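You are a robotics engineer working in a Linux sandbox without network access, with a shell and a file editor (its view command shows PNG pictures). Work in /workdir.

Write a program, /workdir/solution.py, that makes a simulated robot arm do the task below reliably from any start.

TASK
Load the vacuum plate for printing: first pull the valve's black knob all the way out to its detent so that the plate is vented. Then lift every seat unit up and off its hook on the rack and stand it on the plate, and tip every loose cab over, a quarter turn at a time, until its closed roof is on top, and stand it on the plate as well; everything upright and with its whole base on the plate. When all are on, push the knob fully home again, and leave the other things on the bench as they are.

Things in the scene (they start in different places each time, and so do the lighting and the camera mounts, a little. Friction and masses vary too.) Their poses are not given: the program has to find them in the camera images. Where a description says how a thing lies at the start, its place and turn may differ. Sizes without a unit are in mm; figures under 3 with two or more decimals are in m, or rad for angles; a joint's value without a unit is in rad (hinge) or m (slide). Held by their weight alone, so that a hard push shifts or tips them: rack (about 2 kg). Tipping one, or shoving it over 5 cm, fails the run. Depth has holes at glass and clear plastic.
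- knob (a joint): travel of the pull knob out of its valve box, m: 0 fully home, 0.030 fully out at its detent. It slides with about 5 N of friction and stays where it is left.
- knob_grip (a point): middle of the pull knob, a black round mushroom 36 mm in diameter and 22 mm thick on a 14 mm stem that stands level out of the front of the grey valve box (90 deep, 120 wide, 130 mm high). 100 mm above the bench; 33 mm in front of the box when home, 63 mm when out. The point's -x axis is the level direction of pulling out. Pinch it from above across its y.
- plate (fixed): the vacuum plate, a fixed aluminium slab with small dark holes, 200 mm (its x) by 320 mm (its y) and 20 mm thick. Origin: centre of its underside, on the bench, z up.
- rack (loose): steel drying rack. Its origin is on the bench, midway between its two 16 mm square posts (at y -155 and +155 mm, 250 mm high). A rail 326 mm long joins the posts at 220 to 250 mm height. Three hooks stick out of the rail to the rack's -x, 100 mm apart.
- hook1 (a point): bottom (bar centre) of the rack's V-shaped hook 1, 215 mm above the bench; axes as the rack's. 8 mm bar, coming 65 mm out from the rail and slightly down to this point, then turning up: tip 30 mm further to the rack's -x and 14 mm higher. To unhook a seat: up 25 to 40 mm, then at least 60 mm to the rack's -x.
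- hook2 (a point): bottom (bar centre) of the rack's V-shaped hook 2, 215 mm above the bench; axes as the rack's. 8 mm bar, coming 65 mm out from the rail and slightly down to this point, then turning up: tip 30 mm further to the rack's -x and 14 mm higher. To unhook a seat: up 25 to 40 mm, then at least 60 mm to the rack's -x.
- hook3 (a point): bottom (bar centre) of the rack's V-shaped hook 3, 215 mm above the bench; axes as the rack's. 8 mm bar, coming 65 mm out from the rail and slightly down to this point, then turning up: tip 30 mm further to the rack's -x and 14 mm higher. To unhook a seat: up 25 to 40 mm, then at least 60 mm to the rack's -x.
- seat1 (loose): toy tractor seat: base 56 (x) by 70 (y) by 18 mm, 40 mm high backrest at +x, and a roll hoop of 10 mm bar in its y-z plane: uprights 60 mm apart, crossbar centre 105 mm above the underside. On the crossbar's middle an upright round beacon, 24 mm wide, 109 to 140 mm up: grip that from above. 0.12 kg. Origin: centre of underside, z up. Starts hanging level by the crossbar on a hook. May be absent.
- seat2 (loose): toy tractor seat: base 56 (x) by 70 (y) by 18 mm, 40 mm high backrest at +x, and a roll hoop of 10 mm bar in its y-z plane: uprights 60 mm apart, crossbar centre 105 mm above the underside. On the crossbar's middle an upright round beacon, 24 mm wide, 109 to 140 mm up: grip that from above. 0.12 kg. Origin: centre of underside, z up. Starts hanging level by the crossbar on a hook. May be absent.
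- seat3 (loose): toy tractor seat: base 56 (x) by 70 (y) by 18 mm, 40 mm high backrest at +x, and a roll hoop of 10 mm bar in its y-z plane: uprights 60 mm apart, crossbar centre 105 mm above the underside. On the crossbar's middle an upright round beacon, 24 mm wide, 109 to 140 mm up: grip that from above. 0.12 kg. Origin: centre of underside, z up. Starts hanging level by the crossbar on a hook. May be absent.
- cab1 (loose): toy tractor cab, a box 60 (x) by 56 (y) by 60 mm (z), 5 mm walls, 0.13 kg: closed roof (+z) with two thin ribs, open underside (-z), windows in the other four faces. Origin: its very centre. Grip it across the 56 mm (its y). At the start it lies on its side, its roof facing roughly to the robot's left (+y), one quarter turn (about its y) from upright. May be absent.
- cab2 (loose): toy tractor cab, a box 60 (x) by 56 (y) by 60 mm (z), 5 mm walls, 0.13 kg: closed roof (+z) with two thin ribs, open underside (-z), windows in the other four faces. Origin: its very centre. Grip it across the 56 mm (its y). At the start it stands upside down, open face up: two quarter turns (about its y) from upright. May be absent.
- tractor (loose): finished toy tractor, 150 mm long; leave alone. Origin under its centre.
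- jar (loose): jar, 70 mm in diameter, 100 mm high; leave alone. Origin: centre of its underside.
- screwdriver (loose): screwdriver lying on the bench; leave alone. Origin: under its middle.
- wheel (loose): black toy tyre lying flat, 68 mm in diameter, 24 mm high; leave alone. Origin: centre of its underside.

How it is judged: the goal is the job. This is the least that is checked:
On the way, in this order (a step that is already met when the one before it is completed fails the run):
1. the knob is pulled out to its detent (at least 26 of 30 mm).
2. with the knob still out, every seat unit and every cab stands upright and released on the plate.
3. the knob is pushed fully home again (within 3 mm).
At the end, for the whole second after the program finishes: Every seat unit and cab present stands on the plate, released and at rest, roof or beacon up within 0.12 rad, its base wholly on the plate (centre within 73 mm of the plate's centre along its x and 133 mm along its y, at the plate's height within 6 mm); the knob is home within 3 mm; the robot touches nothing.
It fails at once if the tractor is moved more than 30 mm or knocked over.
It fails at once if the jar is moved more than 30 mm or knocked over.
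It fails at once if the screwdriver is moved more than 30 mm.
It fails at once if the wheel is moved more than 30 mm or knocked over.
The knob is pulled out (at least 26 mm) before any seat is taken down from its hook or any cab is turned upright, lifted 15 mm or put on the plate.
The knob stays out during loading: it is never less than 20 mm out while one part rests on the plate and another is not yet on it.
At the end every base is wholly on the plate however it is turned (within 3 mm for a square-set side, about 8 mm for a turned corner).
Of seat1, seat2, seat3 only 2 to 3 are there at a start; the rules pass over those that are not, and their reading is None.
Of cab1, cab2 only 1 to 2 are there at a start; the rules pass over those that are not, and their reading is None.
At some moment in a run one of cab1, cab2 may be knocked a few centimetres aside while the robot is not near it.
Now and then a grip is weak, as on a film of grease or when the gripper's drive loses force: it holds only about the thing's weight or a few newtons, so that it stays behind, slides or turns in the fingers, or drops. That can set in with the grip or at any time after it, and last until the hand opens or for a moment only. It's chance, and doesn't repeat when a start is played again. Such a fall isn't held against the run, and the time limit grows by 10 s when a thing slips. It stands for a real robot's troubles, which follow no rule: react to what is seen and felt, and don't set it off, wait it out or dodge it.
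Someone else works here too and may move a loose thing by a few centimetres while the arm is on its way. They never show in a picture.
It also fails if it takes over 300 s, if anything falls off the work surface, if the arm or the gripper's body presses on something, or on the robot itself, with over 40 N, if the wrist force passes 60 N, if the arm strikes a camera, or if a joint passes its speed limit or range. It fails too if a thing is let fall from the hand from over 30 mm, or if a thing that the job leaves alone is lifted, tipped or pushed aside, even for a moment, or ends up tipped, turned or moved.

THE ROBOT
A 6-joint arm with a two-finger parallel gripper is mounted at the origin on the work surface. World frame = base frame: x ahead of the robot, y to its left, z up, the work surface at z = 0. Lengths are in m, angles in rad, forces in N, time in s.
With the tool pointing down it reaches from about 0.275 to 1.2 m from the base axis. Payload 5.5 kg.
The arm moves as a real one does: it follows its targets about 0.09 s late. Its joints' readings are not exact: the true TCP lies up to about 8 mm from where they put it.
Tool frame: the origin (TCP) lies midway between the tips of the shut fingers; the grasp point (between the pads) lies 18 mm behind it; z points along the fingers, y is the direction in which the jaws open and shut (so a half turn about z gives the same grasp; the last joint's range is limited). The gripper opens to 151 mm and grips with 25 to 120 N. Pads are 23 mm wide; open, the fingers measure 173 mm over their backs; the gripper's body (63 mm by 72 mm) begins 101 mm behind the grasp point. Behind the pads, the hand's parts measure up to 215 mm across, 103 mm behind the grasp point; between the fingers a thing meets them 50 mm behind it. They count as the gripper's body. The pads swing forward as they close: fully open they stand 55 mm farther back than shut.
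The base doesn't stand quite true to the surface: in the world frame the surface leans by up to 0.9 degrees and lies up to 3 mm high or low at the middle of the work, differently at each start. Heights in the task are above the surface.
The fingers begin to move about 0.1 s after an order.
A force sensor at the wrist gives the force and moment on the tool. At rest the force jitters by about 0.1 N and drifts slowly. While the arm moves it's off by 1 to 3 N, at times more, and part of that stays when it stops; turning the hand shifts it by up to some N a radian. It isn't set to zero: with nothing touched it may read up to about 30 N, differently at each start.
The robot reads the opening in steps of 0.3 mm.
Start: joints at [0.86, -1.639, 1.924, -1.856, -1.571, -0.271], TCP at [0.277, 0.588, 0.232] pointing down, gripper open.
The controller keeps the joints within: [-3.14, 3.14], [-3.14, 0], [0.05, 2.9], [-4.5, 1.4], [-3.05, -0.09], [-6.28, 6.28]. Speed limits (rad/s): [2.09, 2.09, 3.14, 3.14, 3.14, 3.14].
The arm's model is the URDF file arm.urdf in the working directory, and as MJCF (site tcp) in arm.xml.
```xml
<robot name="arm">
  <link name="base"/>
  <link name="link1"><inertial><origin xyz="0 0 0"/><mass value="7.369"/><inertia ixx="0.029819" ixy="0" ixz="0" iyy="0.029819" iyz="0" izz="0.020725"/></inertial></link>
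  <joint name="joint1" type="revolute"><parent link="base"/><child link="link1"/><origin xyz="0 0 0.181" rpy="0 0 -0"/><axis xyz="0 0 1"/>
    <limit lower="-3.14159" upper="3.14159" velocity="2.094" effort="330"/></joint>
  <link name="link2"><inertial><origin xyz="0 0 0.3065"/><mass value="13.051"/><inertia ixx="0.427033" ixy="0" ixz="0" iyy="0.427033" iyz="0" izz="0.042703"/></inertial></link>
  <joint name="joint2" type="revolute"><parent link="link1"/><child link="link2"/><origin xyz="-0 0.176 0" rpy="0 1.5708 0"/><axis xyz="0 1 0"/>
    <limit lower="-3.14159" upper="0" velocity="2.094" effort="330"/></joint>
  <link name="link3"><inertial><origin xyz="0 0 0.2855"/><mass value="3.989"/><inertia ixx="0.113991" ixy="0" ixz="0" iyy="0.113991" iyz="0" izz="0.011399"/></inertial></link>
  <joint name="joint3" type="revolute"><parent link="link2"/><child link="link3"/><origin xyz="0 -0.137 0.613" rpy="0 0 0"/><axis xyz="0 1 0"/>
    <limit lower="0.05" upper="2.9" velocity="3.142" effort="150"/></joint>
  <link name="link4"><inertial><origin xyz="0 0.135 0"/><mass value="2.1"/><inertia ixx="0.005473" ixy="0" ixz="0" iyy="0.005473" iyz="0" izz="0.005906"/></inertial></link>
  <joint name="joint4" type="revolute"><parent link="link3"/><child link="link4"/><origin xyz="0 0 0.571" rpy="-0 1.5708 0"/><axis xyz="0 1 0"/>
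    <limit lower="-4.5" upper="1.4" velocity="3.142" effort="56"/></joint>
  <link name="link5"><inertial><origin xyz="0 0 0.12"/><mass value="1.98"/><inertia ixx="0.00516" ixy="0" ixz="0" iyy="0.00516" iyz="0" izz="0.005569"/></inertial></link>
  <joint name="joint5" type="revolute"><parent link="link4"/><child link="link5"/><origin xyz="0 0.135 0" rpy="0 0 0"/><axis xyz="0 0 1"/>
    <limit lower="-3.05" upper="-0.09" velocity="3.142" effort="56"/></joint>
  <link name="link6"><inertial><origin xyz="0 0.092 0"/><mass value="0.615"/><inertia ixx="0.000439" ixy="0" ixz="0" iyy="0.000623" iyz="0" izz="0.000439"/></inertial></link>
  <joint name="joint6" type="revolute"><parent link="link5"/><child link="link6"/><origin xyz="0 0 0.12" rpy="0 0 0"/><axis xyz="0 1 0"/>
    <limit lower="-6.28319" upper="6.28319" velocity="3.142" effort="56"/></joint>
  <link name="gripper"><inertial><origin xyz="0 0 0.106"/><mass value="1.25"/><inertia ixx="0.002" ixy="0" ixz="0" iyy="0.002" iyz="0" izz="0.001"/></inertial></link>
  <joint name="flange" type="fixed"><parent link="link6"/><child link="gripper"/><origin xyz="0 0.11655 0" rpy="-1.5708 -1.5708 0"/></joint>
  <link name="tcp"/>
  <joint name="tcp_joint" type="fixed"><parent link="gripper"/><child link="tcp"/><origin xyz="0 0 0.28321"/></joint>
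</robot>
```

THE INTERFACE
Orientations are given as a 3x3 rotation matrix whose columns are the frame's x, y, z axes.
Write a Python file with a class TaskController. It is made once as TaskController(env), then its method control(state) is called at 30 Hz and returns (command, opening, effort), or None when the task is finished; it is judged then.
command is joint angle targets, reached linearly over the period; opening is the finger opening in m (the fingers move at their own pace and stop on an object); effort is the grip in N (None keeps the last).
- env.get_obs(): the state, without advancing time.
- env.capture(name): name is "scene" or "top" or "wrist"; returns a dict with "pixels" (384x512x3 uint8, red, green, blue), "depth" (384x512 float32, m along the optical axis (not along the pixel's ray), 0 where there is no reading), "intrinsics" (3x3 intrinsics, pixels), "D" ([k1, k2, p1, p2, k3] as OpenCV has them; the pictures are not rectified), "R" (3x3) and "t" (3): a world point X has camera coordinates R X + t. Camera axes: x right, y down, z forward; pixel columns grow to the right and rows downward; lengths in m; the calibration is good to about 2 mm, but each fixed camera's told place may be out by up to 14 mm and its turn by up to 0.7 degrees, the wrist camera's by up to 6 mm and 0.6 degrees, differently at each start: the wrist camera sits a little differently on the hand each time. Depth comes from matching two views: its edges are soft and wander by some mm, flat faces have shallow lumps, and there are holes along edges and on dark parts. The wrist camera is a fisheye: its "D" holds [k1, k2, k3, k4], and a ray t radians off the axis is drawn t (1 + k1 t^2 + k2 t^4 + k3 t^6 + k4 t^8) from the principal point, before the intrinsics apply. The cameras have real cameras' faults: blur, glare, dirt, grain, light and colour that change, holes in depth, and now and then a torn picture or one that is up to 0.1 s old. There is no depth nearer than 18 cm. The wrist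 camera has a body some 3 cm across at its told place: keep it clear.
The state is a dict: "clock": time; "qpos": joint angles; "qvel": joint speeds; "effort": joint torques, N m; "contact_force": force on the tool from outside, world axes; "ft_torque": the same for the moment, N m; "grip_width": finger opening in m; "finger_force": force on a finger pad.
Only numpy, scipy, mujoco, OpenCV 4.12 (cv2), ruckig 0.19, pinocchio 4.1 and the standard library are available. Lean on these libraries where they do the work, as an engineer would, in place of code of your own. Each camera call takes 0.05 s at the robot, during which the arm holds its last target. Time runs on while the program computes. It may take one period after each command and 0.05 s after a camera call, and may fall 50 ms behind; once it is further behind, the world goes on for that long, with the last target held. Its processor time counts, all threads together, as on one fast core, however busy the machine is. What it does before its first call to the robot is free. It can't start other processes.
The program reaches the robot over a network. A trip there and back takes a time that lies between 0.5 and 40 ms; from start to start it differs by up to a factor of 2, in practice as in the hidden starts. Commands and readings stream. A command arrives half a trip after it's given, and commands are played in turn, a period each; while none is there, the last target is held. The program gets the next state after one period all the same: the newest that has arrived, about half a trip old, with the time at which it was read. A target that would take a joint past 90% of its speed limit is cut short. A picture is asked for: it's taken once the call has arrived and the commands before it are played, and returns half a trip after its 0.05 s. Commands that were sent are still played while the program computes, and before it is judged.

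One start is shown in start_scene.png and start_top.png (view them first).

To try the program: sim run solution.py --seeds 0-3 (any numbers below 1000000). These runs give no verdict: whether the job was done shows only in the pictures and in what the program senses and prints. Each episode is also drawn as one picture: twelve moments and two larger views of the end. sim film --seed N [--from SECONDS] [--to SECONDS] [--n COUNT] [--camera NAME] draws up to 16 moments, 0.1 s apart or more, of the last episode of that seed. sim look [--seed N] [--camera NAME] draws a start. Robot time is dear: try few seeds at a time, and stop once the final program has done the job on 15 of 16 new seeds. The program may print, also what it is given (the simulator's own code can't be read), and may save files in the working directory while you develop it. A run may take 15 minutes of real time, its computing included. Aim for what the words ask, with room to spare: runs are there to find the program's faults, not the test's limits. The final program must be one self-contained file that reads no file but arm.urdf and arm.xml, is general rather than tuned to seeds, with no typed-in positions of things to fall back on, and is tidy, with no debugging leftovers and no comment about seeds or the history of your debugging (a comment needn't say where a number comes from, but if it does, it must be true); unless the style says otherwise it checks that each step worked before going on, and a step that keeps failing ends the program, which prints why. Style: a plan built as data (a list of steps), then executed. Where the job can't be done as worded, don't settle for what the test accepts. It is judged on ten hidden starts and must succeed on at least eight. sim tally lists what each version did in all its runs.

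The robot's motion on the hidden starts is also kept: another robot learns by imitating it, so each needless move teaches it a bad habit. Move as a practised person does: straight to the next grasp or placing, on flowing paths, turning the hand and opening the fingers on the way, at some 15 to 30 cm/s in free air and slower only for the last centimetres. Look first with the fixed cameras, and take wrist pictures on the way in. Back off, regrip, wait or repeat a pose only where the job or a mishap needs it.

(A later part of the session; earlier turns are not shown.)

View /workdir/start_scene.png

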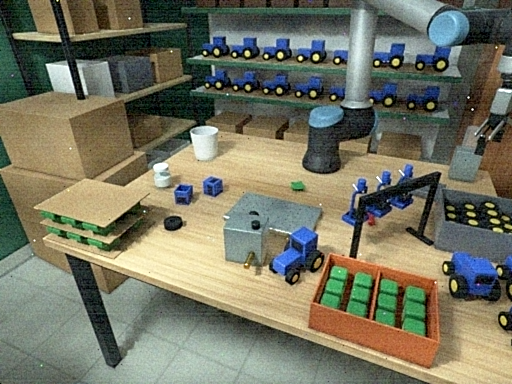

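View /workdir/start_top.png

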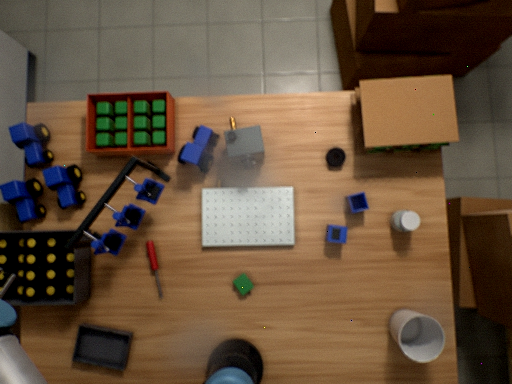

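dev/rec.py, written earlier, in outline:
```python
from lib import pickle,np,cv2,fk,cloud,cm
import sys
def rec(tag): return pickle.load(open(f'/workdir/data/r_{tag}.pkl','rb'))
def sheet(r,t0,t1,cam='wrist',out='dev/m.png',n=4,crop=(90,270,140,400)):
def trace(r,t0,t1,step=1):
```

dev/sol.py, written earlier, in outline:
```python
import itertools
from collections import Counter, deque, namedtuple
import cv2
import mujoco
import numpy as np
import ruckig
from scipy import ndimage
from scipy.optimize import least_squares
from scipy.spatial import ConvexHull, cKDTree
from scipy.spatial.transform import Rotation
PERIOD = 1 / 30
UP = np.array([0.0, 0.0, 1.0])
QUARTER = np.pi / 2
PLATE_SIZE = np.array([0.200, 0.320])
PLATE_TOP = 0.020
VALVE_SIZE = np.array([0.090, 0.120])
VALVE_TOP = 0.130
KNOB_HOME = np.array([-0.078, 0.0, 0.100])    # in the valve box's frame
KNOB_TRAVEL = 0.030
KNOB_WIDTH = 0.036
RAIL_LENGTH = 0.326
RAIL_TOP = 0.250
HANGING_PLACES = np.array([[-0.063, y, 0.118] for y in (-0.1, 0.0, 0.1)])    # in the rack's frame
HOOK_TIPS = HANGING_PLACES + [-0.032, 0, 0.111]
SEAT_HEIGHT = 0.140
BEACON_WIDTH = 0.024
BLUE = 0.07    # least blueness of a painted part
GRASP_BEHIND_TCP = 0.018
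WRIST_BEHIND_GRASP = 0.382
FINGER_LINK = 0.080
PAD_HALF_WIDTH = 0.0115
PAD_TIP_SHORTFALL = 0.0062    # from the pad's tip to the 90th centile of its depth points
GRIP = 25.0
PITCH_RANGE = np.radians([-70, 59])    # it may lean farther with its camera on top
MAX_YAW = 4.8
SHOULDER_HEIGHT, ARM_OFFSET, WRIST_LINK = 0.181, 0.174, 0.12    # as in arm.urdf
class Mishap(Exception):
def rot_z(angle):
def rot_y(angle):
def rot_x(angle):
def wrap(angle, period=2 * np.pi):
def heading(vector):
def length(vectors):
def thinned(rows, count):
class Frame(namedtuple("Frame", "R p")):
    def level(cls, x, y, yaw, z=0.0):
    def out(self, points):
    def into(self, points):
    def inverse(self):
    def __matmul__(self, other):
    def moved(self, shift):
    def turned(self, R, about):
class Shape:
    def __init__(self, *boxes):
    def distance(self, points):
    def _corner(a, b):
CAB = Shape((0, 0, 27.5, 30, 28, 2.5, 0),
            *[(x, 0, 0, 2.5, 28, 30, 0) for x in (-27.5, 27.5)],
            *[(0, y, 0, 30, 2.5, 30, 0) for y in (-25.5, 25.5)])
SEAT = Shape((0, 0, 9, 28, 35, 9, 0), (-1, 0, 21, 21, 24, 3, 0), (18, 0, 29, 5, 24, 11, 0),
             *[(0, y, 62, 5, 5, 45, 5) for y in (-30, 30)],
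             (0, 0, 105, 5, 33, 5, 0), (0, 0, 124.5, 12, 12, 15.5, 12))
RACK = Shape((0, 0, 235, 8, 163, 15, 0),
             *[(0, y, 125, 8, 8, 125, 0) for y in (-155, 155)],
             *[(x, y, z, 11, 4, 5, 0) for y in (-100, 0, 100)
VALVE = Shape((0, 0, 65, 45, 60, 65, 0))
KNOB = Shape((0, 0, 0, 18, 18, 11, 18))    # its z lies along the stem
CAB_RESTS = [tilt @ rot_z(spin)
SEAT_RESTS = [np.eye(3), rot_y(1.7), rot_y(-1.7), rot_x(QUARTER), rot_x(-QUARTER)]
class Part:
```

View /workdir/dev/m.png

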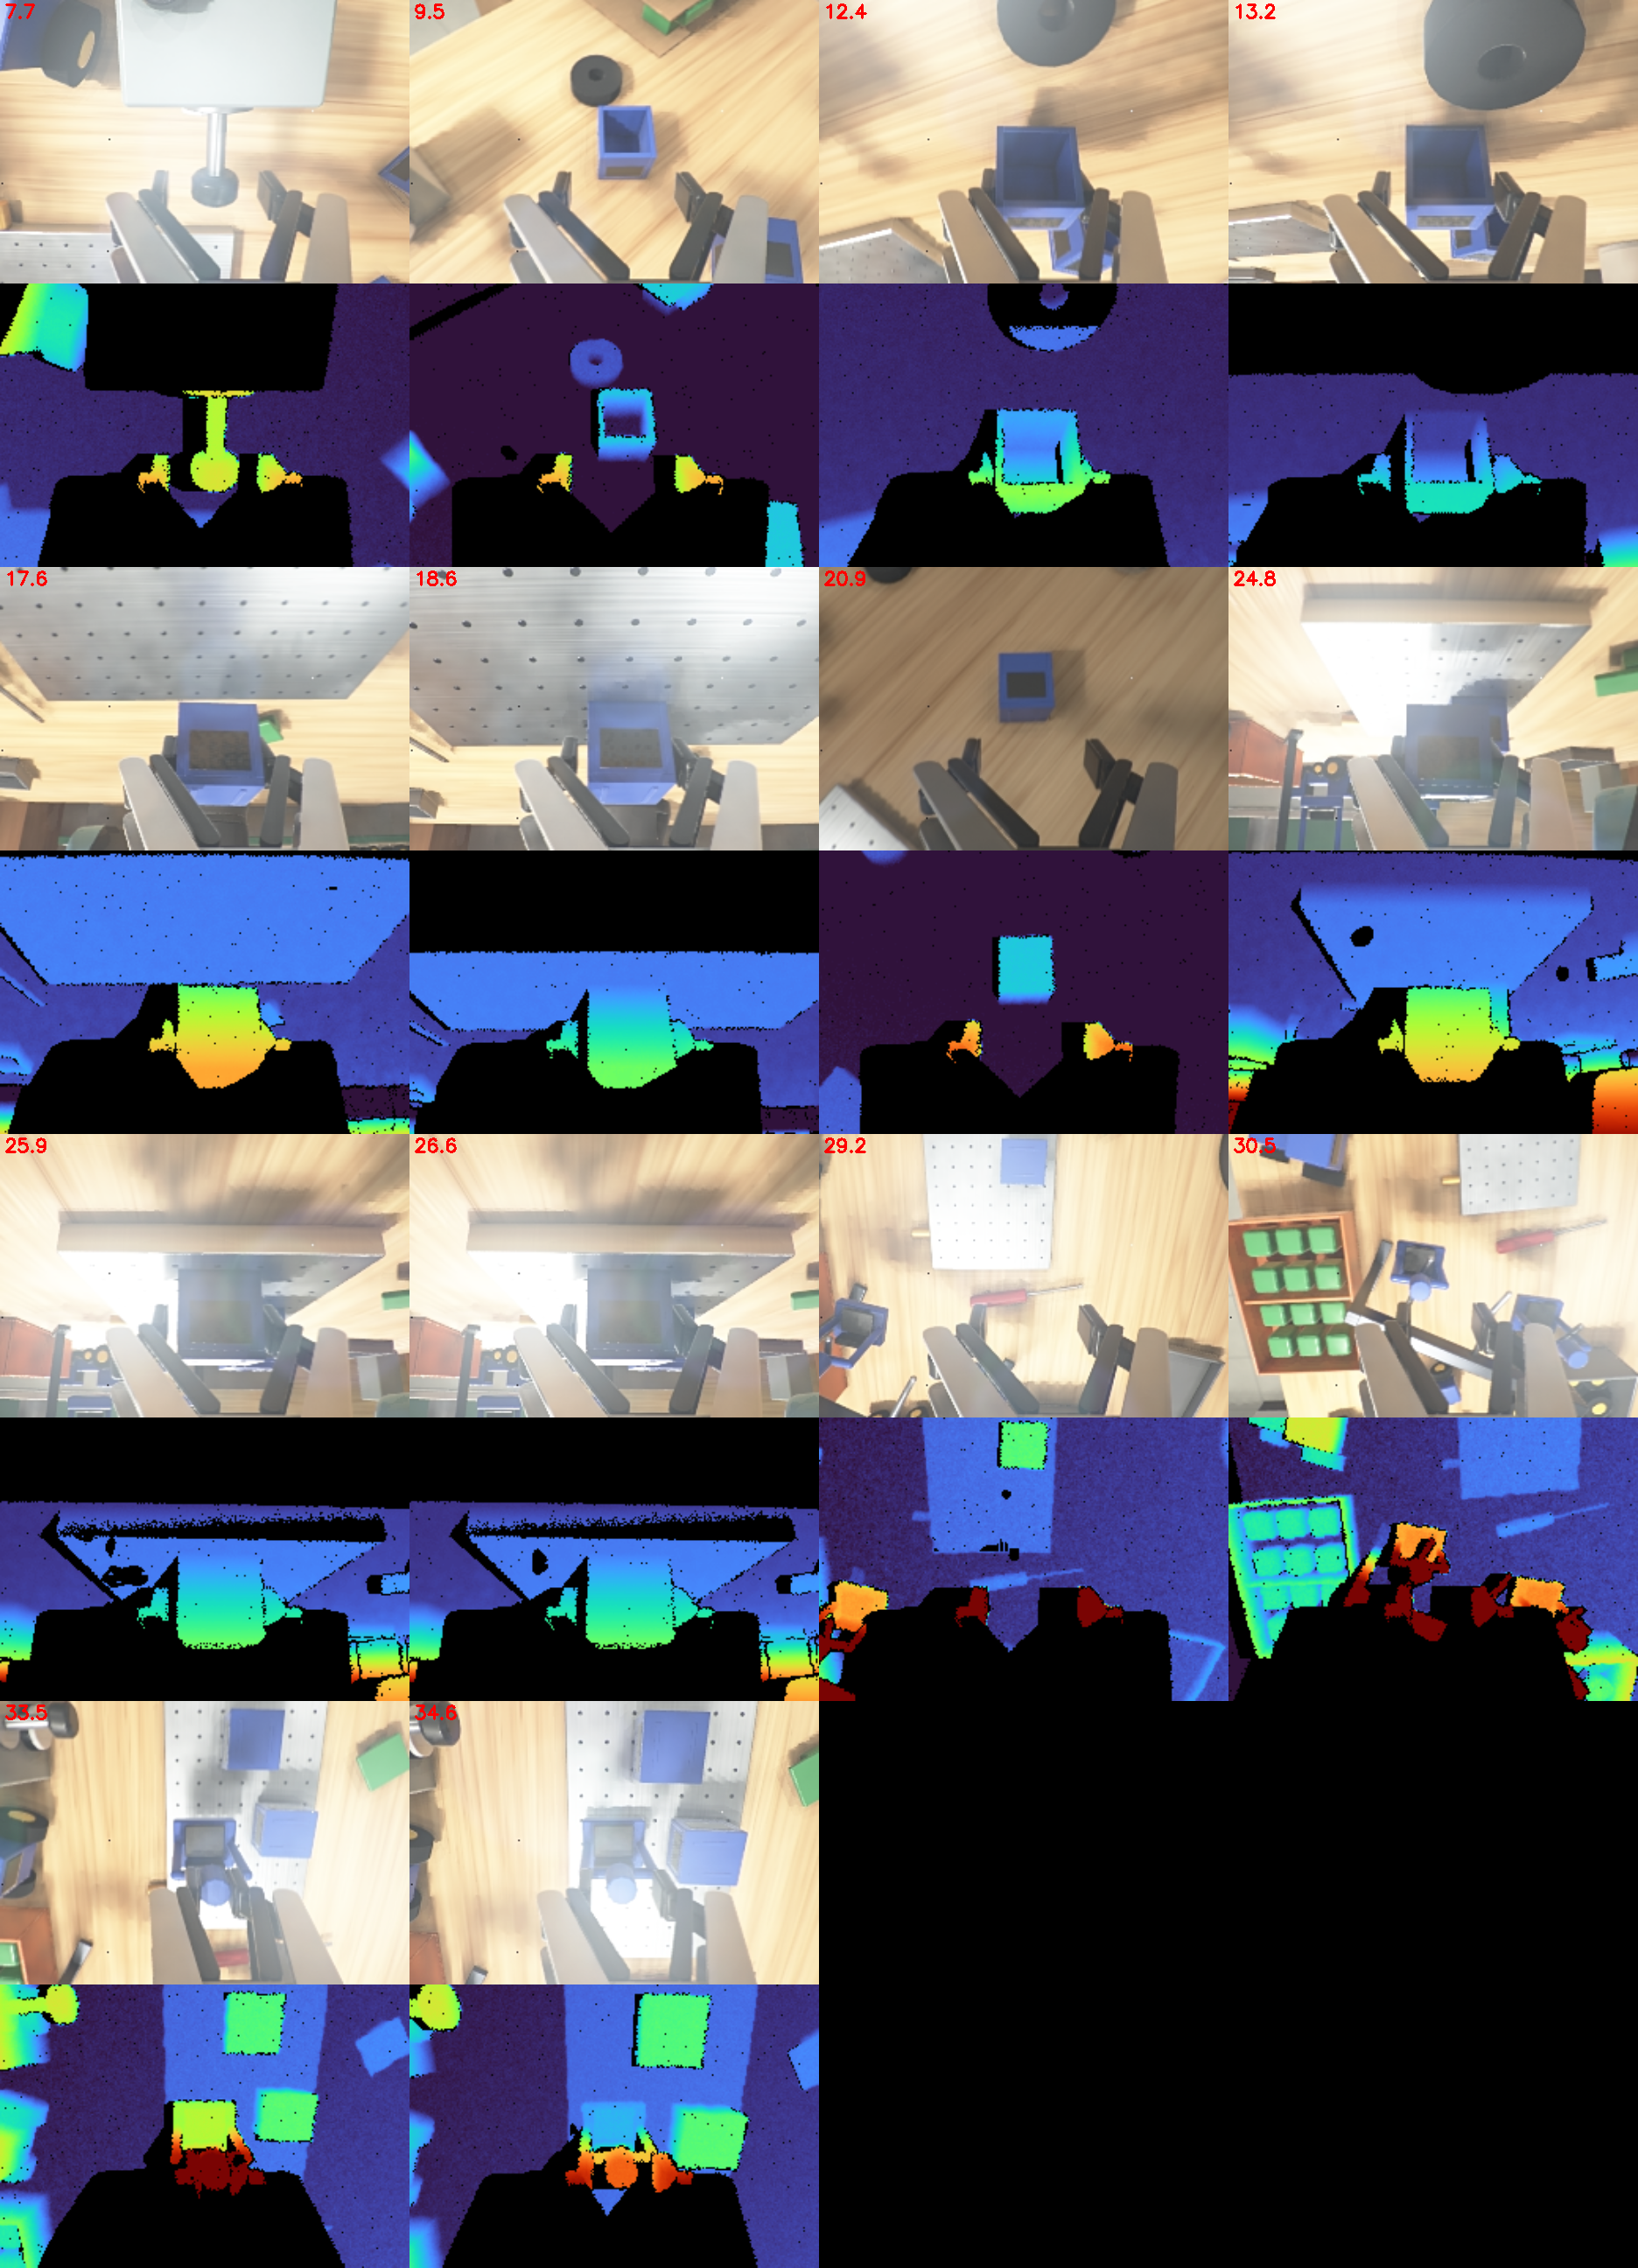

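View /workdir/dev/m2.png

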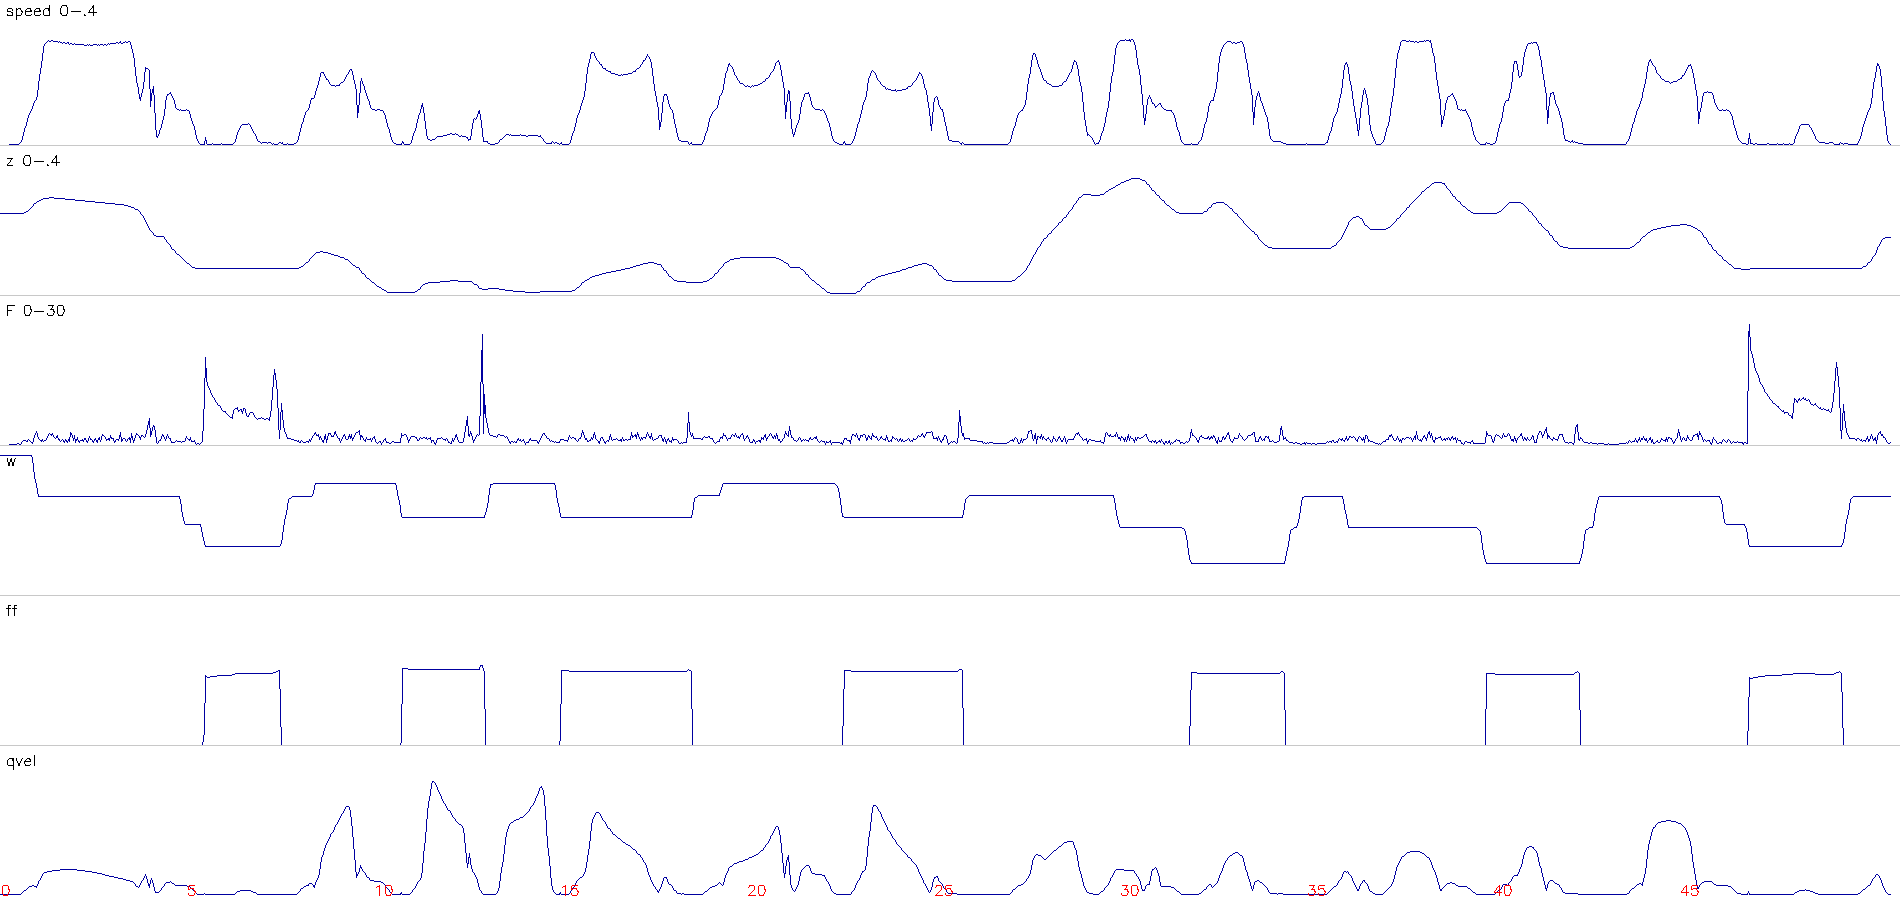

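```bash
cd /workdir/dev; cat > t5.py <<'E'
from rec import *
from sol import *
import sys
r=rec(sys.argv[1]);L=None
for n,t,c,st in r['shots']:
    if n!='wrist':continue
    L=L or Lens(c);cam=Frame(c['R'],c['t']).inverse();v=View(c,L,cam);p,R=fk(st['qpos'])
    print('%.1f'%t,p.round(3),'bench %.1f'%(v.bench_at(p)*1e3),(v.bench[:2]*1e3).round(1),'tilt %.0f'%np.degrees(np.arccos(-R[2,2])))
E
python3 t5.py 001f7609
```

```text
0.0 [0.277 0.588 0.232] bench 1.8 [ 0.7 -2.9] tilt 0
3.9 [ 0.689 -0.064  0.211] bench -4.3 [-9.4  7.5] tilt 0
7.7 [ 0.646 -0.063  0.076] bench -4.5 [-9.5  7.6] tilt 0
9.5 [ 0.592 -0.245  0.088] bench -11.6 [-6.5 18.5] tilt 43
12.4 [ 0.621 -0.291  0.039] bench -3.4 [-12.8   7.8] tilt 28
13.2 [ 0.615 -0.29   0.017] bench -1.4 [-12.5   6.1] tilt 43
17.6 [0.399 0.04  0.091] bench 3.1 [-10.2   0.9] tilt 45
18.6 [0.391 0.05  0.037] bench 3.0 [-9.8  0.6] tilt 44
20.9 [ 0.42  -0.249  0.1  ] bench -10.6 [-5.9 20. ] tilt 32
24.8 [ 0.454 -0.04   0.089] bench 3.1 [-16.9  19.7] tilt 56
25.9 [ 0.454 -0.029  0.038] bench 3.3 [-17.1  18.6] tilt 55
26.6 [ 0.454 -0.029  0.038] bench 3.2 [-16.7  18. ] tilt 55
29.2 [0.401 0.175 0.285] bench -1.1 [-15.1   7.1] tilt 0
30.5 [0.607 0.26  0.331] bench -0.5 [-14.    6.4] tilt 0
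33.5 [0.502 0.061 0.193] bench -2.8 [-15.2  10.6] tilt 0
34.6 [0.497 0.052 0.132] bench -2.9 [-15.1  11.1] tilt 0
35.2 [0.497 0.052 0.132] bench -3.0 [-15.   10.9] tilt 0
36.3 [0.486 0.038 0.222] bench -3.0 [-15.3  11.1] tilt 0
36.8 [0.481 0.033 0.187] bench -2.9 [-14.9  11.2] tilt 0
38.5 [0.453 0.342 0.323] bench 0.2 [-13.2   4.7] tilt 0
41.3 [0.446 0.159 0.196] bench -1.8 [-15.1   8.3] tilt 0
42.5 [0.45  0.148 0.133] bench -2.0 [-15.1   8.3] tilt 0
43.2 [0.449 0.148 0.133] bench -1.9 [-15.1   8.3] tilt 0
45.4 [ 0.635 -0.052  0.193] bench -4.2 [-9.8  7.6] tilt 0
49.6 [ 0.677 -0.061  0.075] bench -4.6 [-9.6  7.2] tilt 0
```

```bash
cd /workdir/dev; cat > t6.py <<'E'
from rec import *
from sol import *
r=rec('001f7609')
class Env:
    def capture(s,n): return s.c
e=Env();ro=Robot(e);ro.start(r['log'][0][0]);e.c=r['shots'][0][2];ro.look('wrist');ro.pad_offsets=r['snaps'][-1][5][:3];print(np.array(r['snaps'][-1][5])*1e3)
for n,t,c,st in r['shots']:
    if n=='wrist' and 9<t<19:
        e.c=c;ro.state=st;v=ro.look('wrist');cl=v.around(v.hand.p,.05);l=v.hand.into(cl[:,:3]);cl=cl[abs(l[:,1])<.025]
        print(round(t,1),'hand h',v.hand.p.round(4),'pitch',np.degrees(np.arccos(-v.hand.R[2,2])).round(1),'bench',round(v.bench_at(v.hand.p),4),np.percentile(cl[:,2],[2,50,90,98]) if len(cl) else 0)
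for s in r['snaps'][:8]: print(s[0],s[3],s[4],[(p[0],p[1][1].round(4)) for p in s[1][:2]])
E
python3 t6.py
```

```text
Traceback (most recent call last):
  File "/workdir/dev/t6.py", line 6, in <module>
    e=Env();ro=Robot(e);ro.start(r['log'][0][0]);e.c=r['shots'][0][2];ro.look('wrist');ro.pad_offsets=r['snaps'][-1][5][:3];print(np.array(r['snaps'][-1][5])*1e3)
               ~~~~~^^^
  File "/workdir/dev/sol.py", line 1020, in __init__
    self.env, self.kinematics = env, Kinematics()
                                     ~~~~~~~~~~^^
  File "/workdir/dev/sol.py", line 995, in __init__
    self.model = mujoco.MjModel.from_xml_path("arm.xml")
                 ~~~~~~~~~~~~~~~~~~~~~~~~~~~~^^^^^^^^^^^
ValueError: ParseXML: Error opening file 'arm.xml'
```

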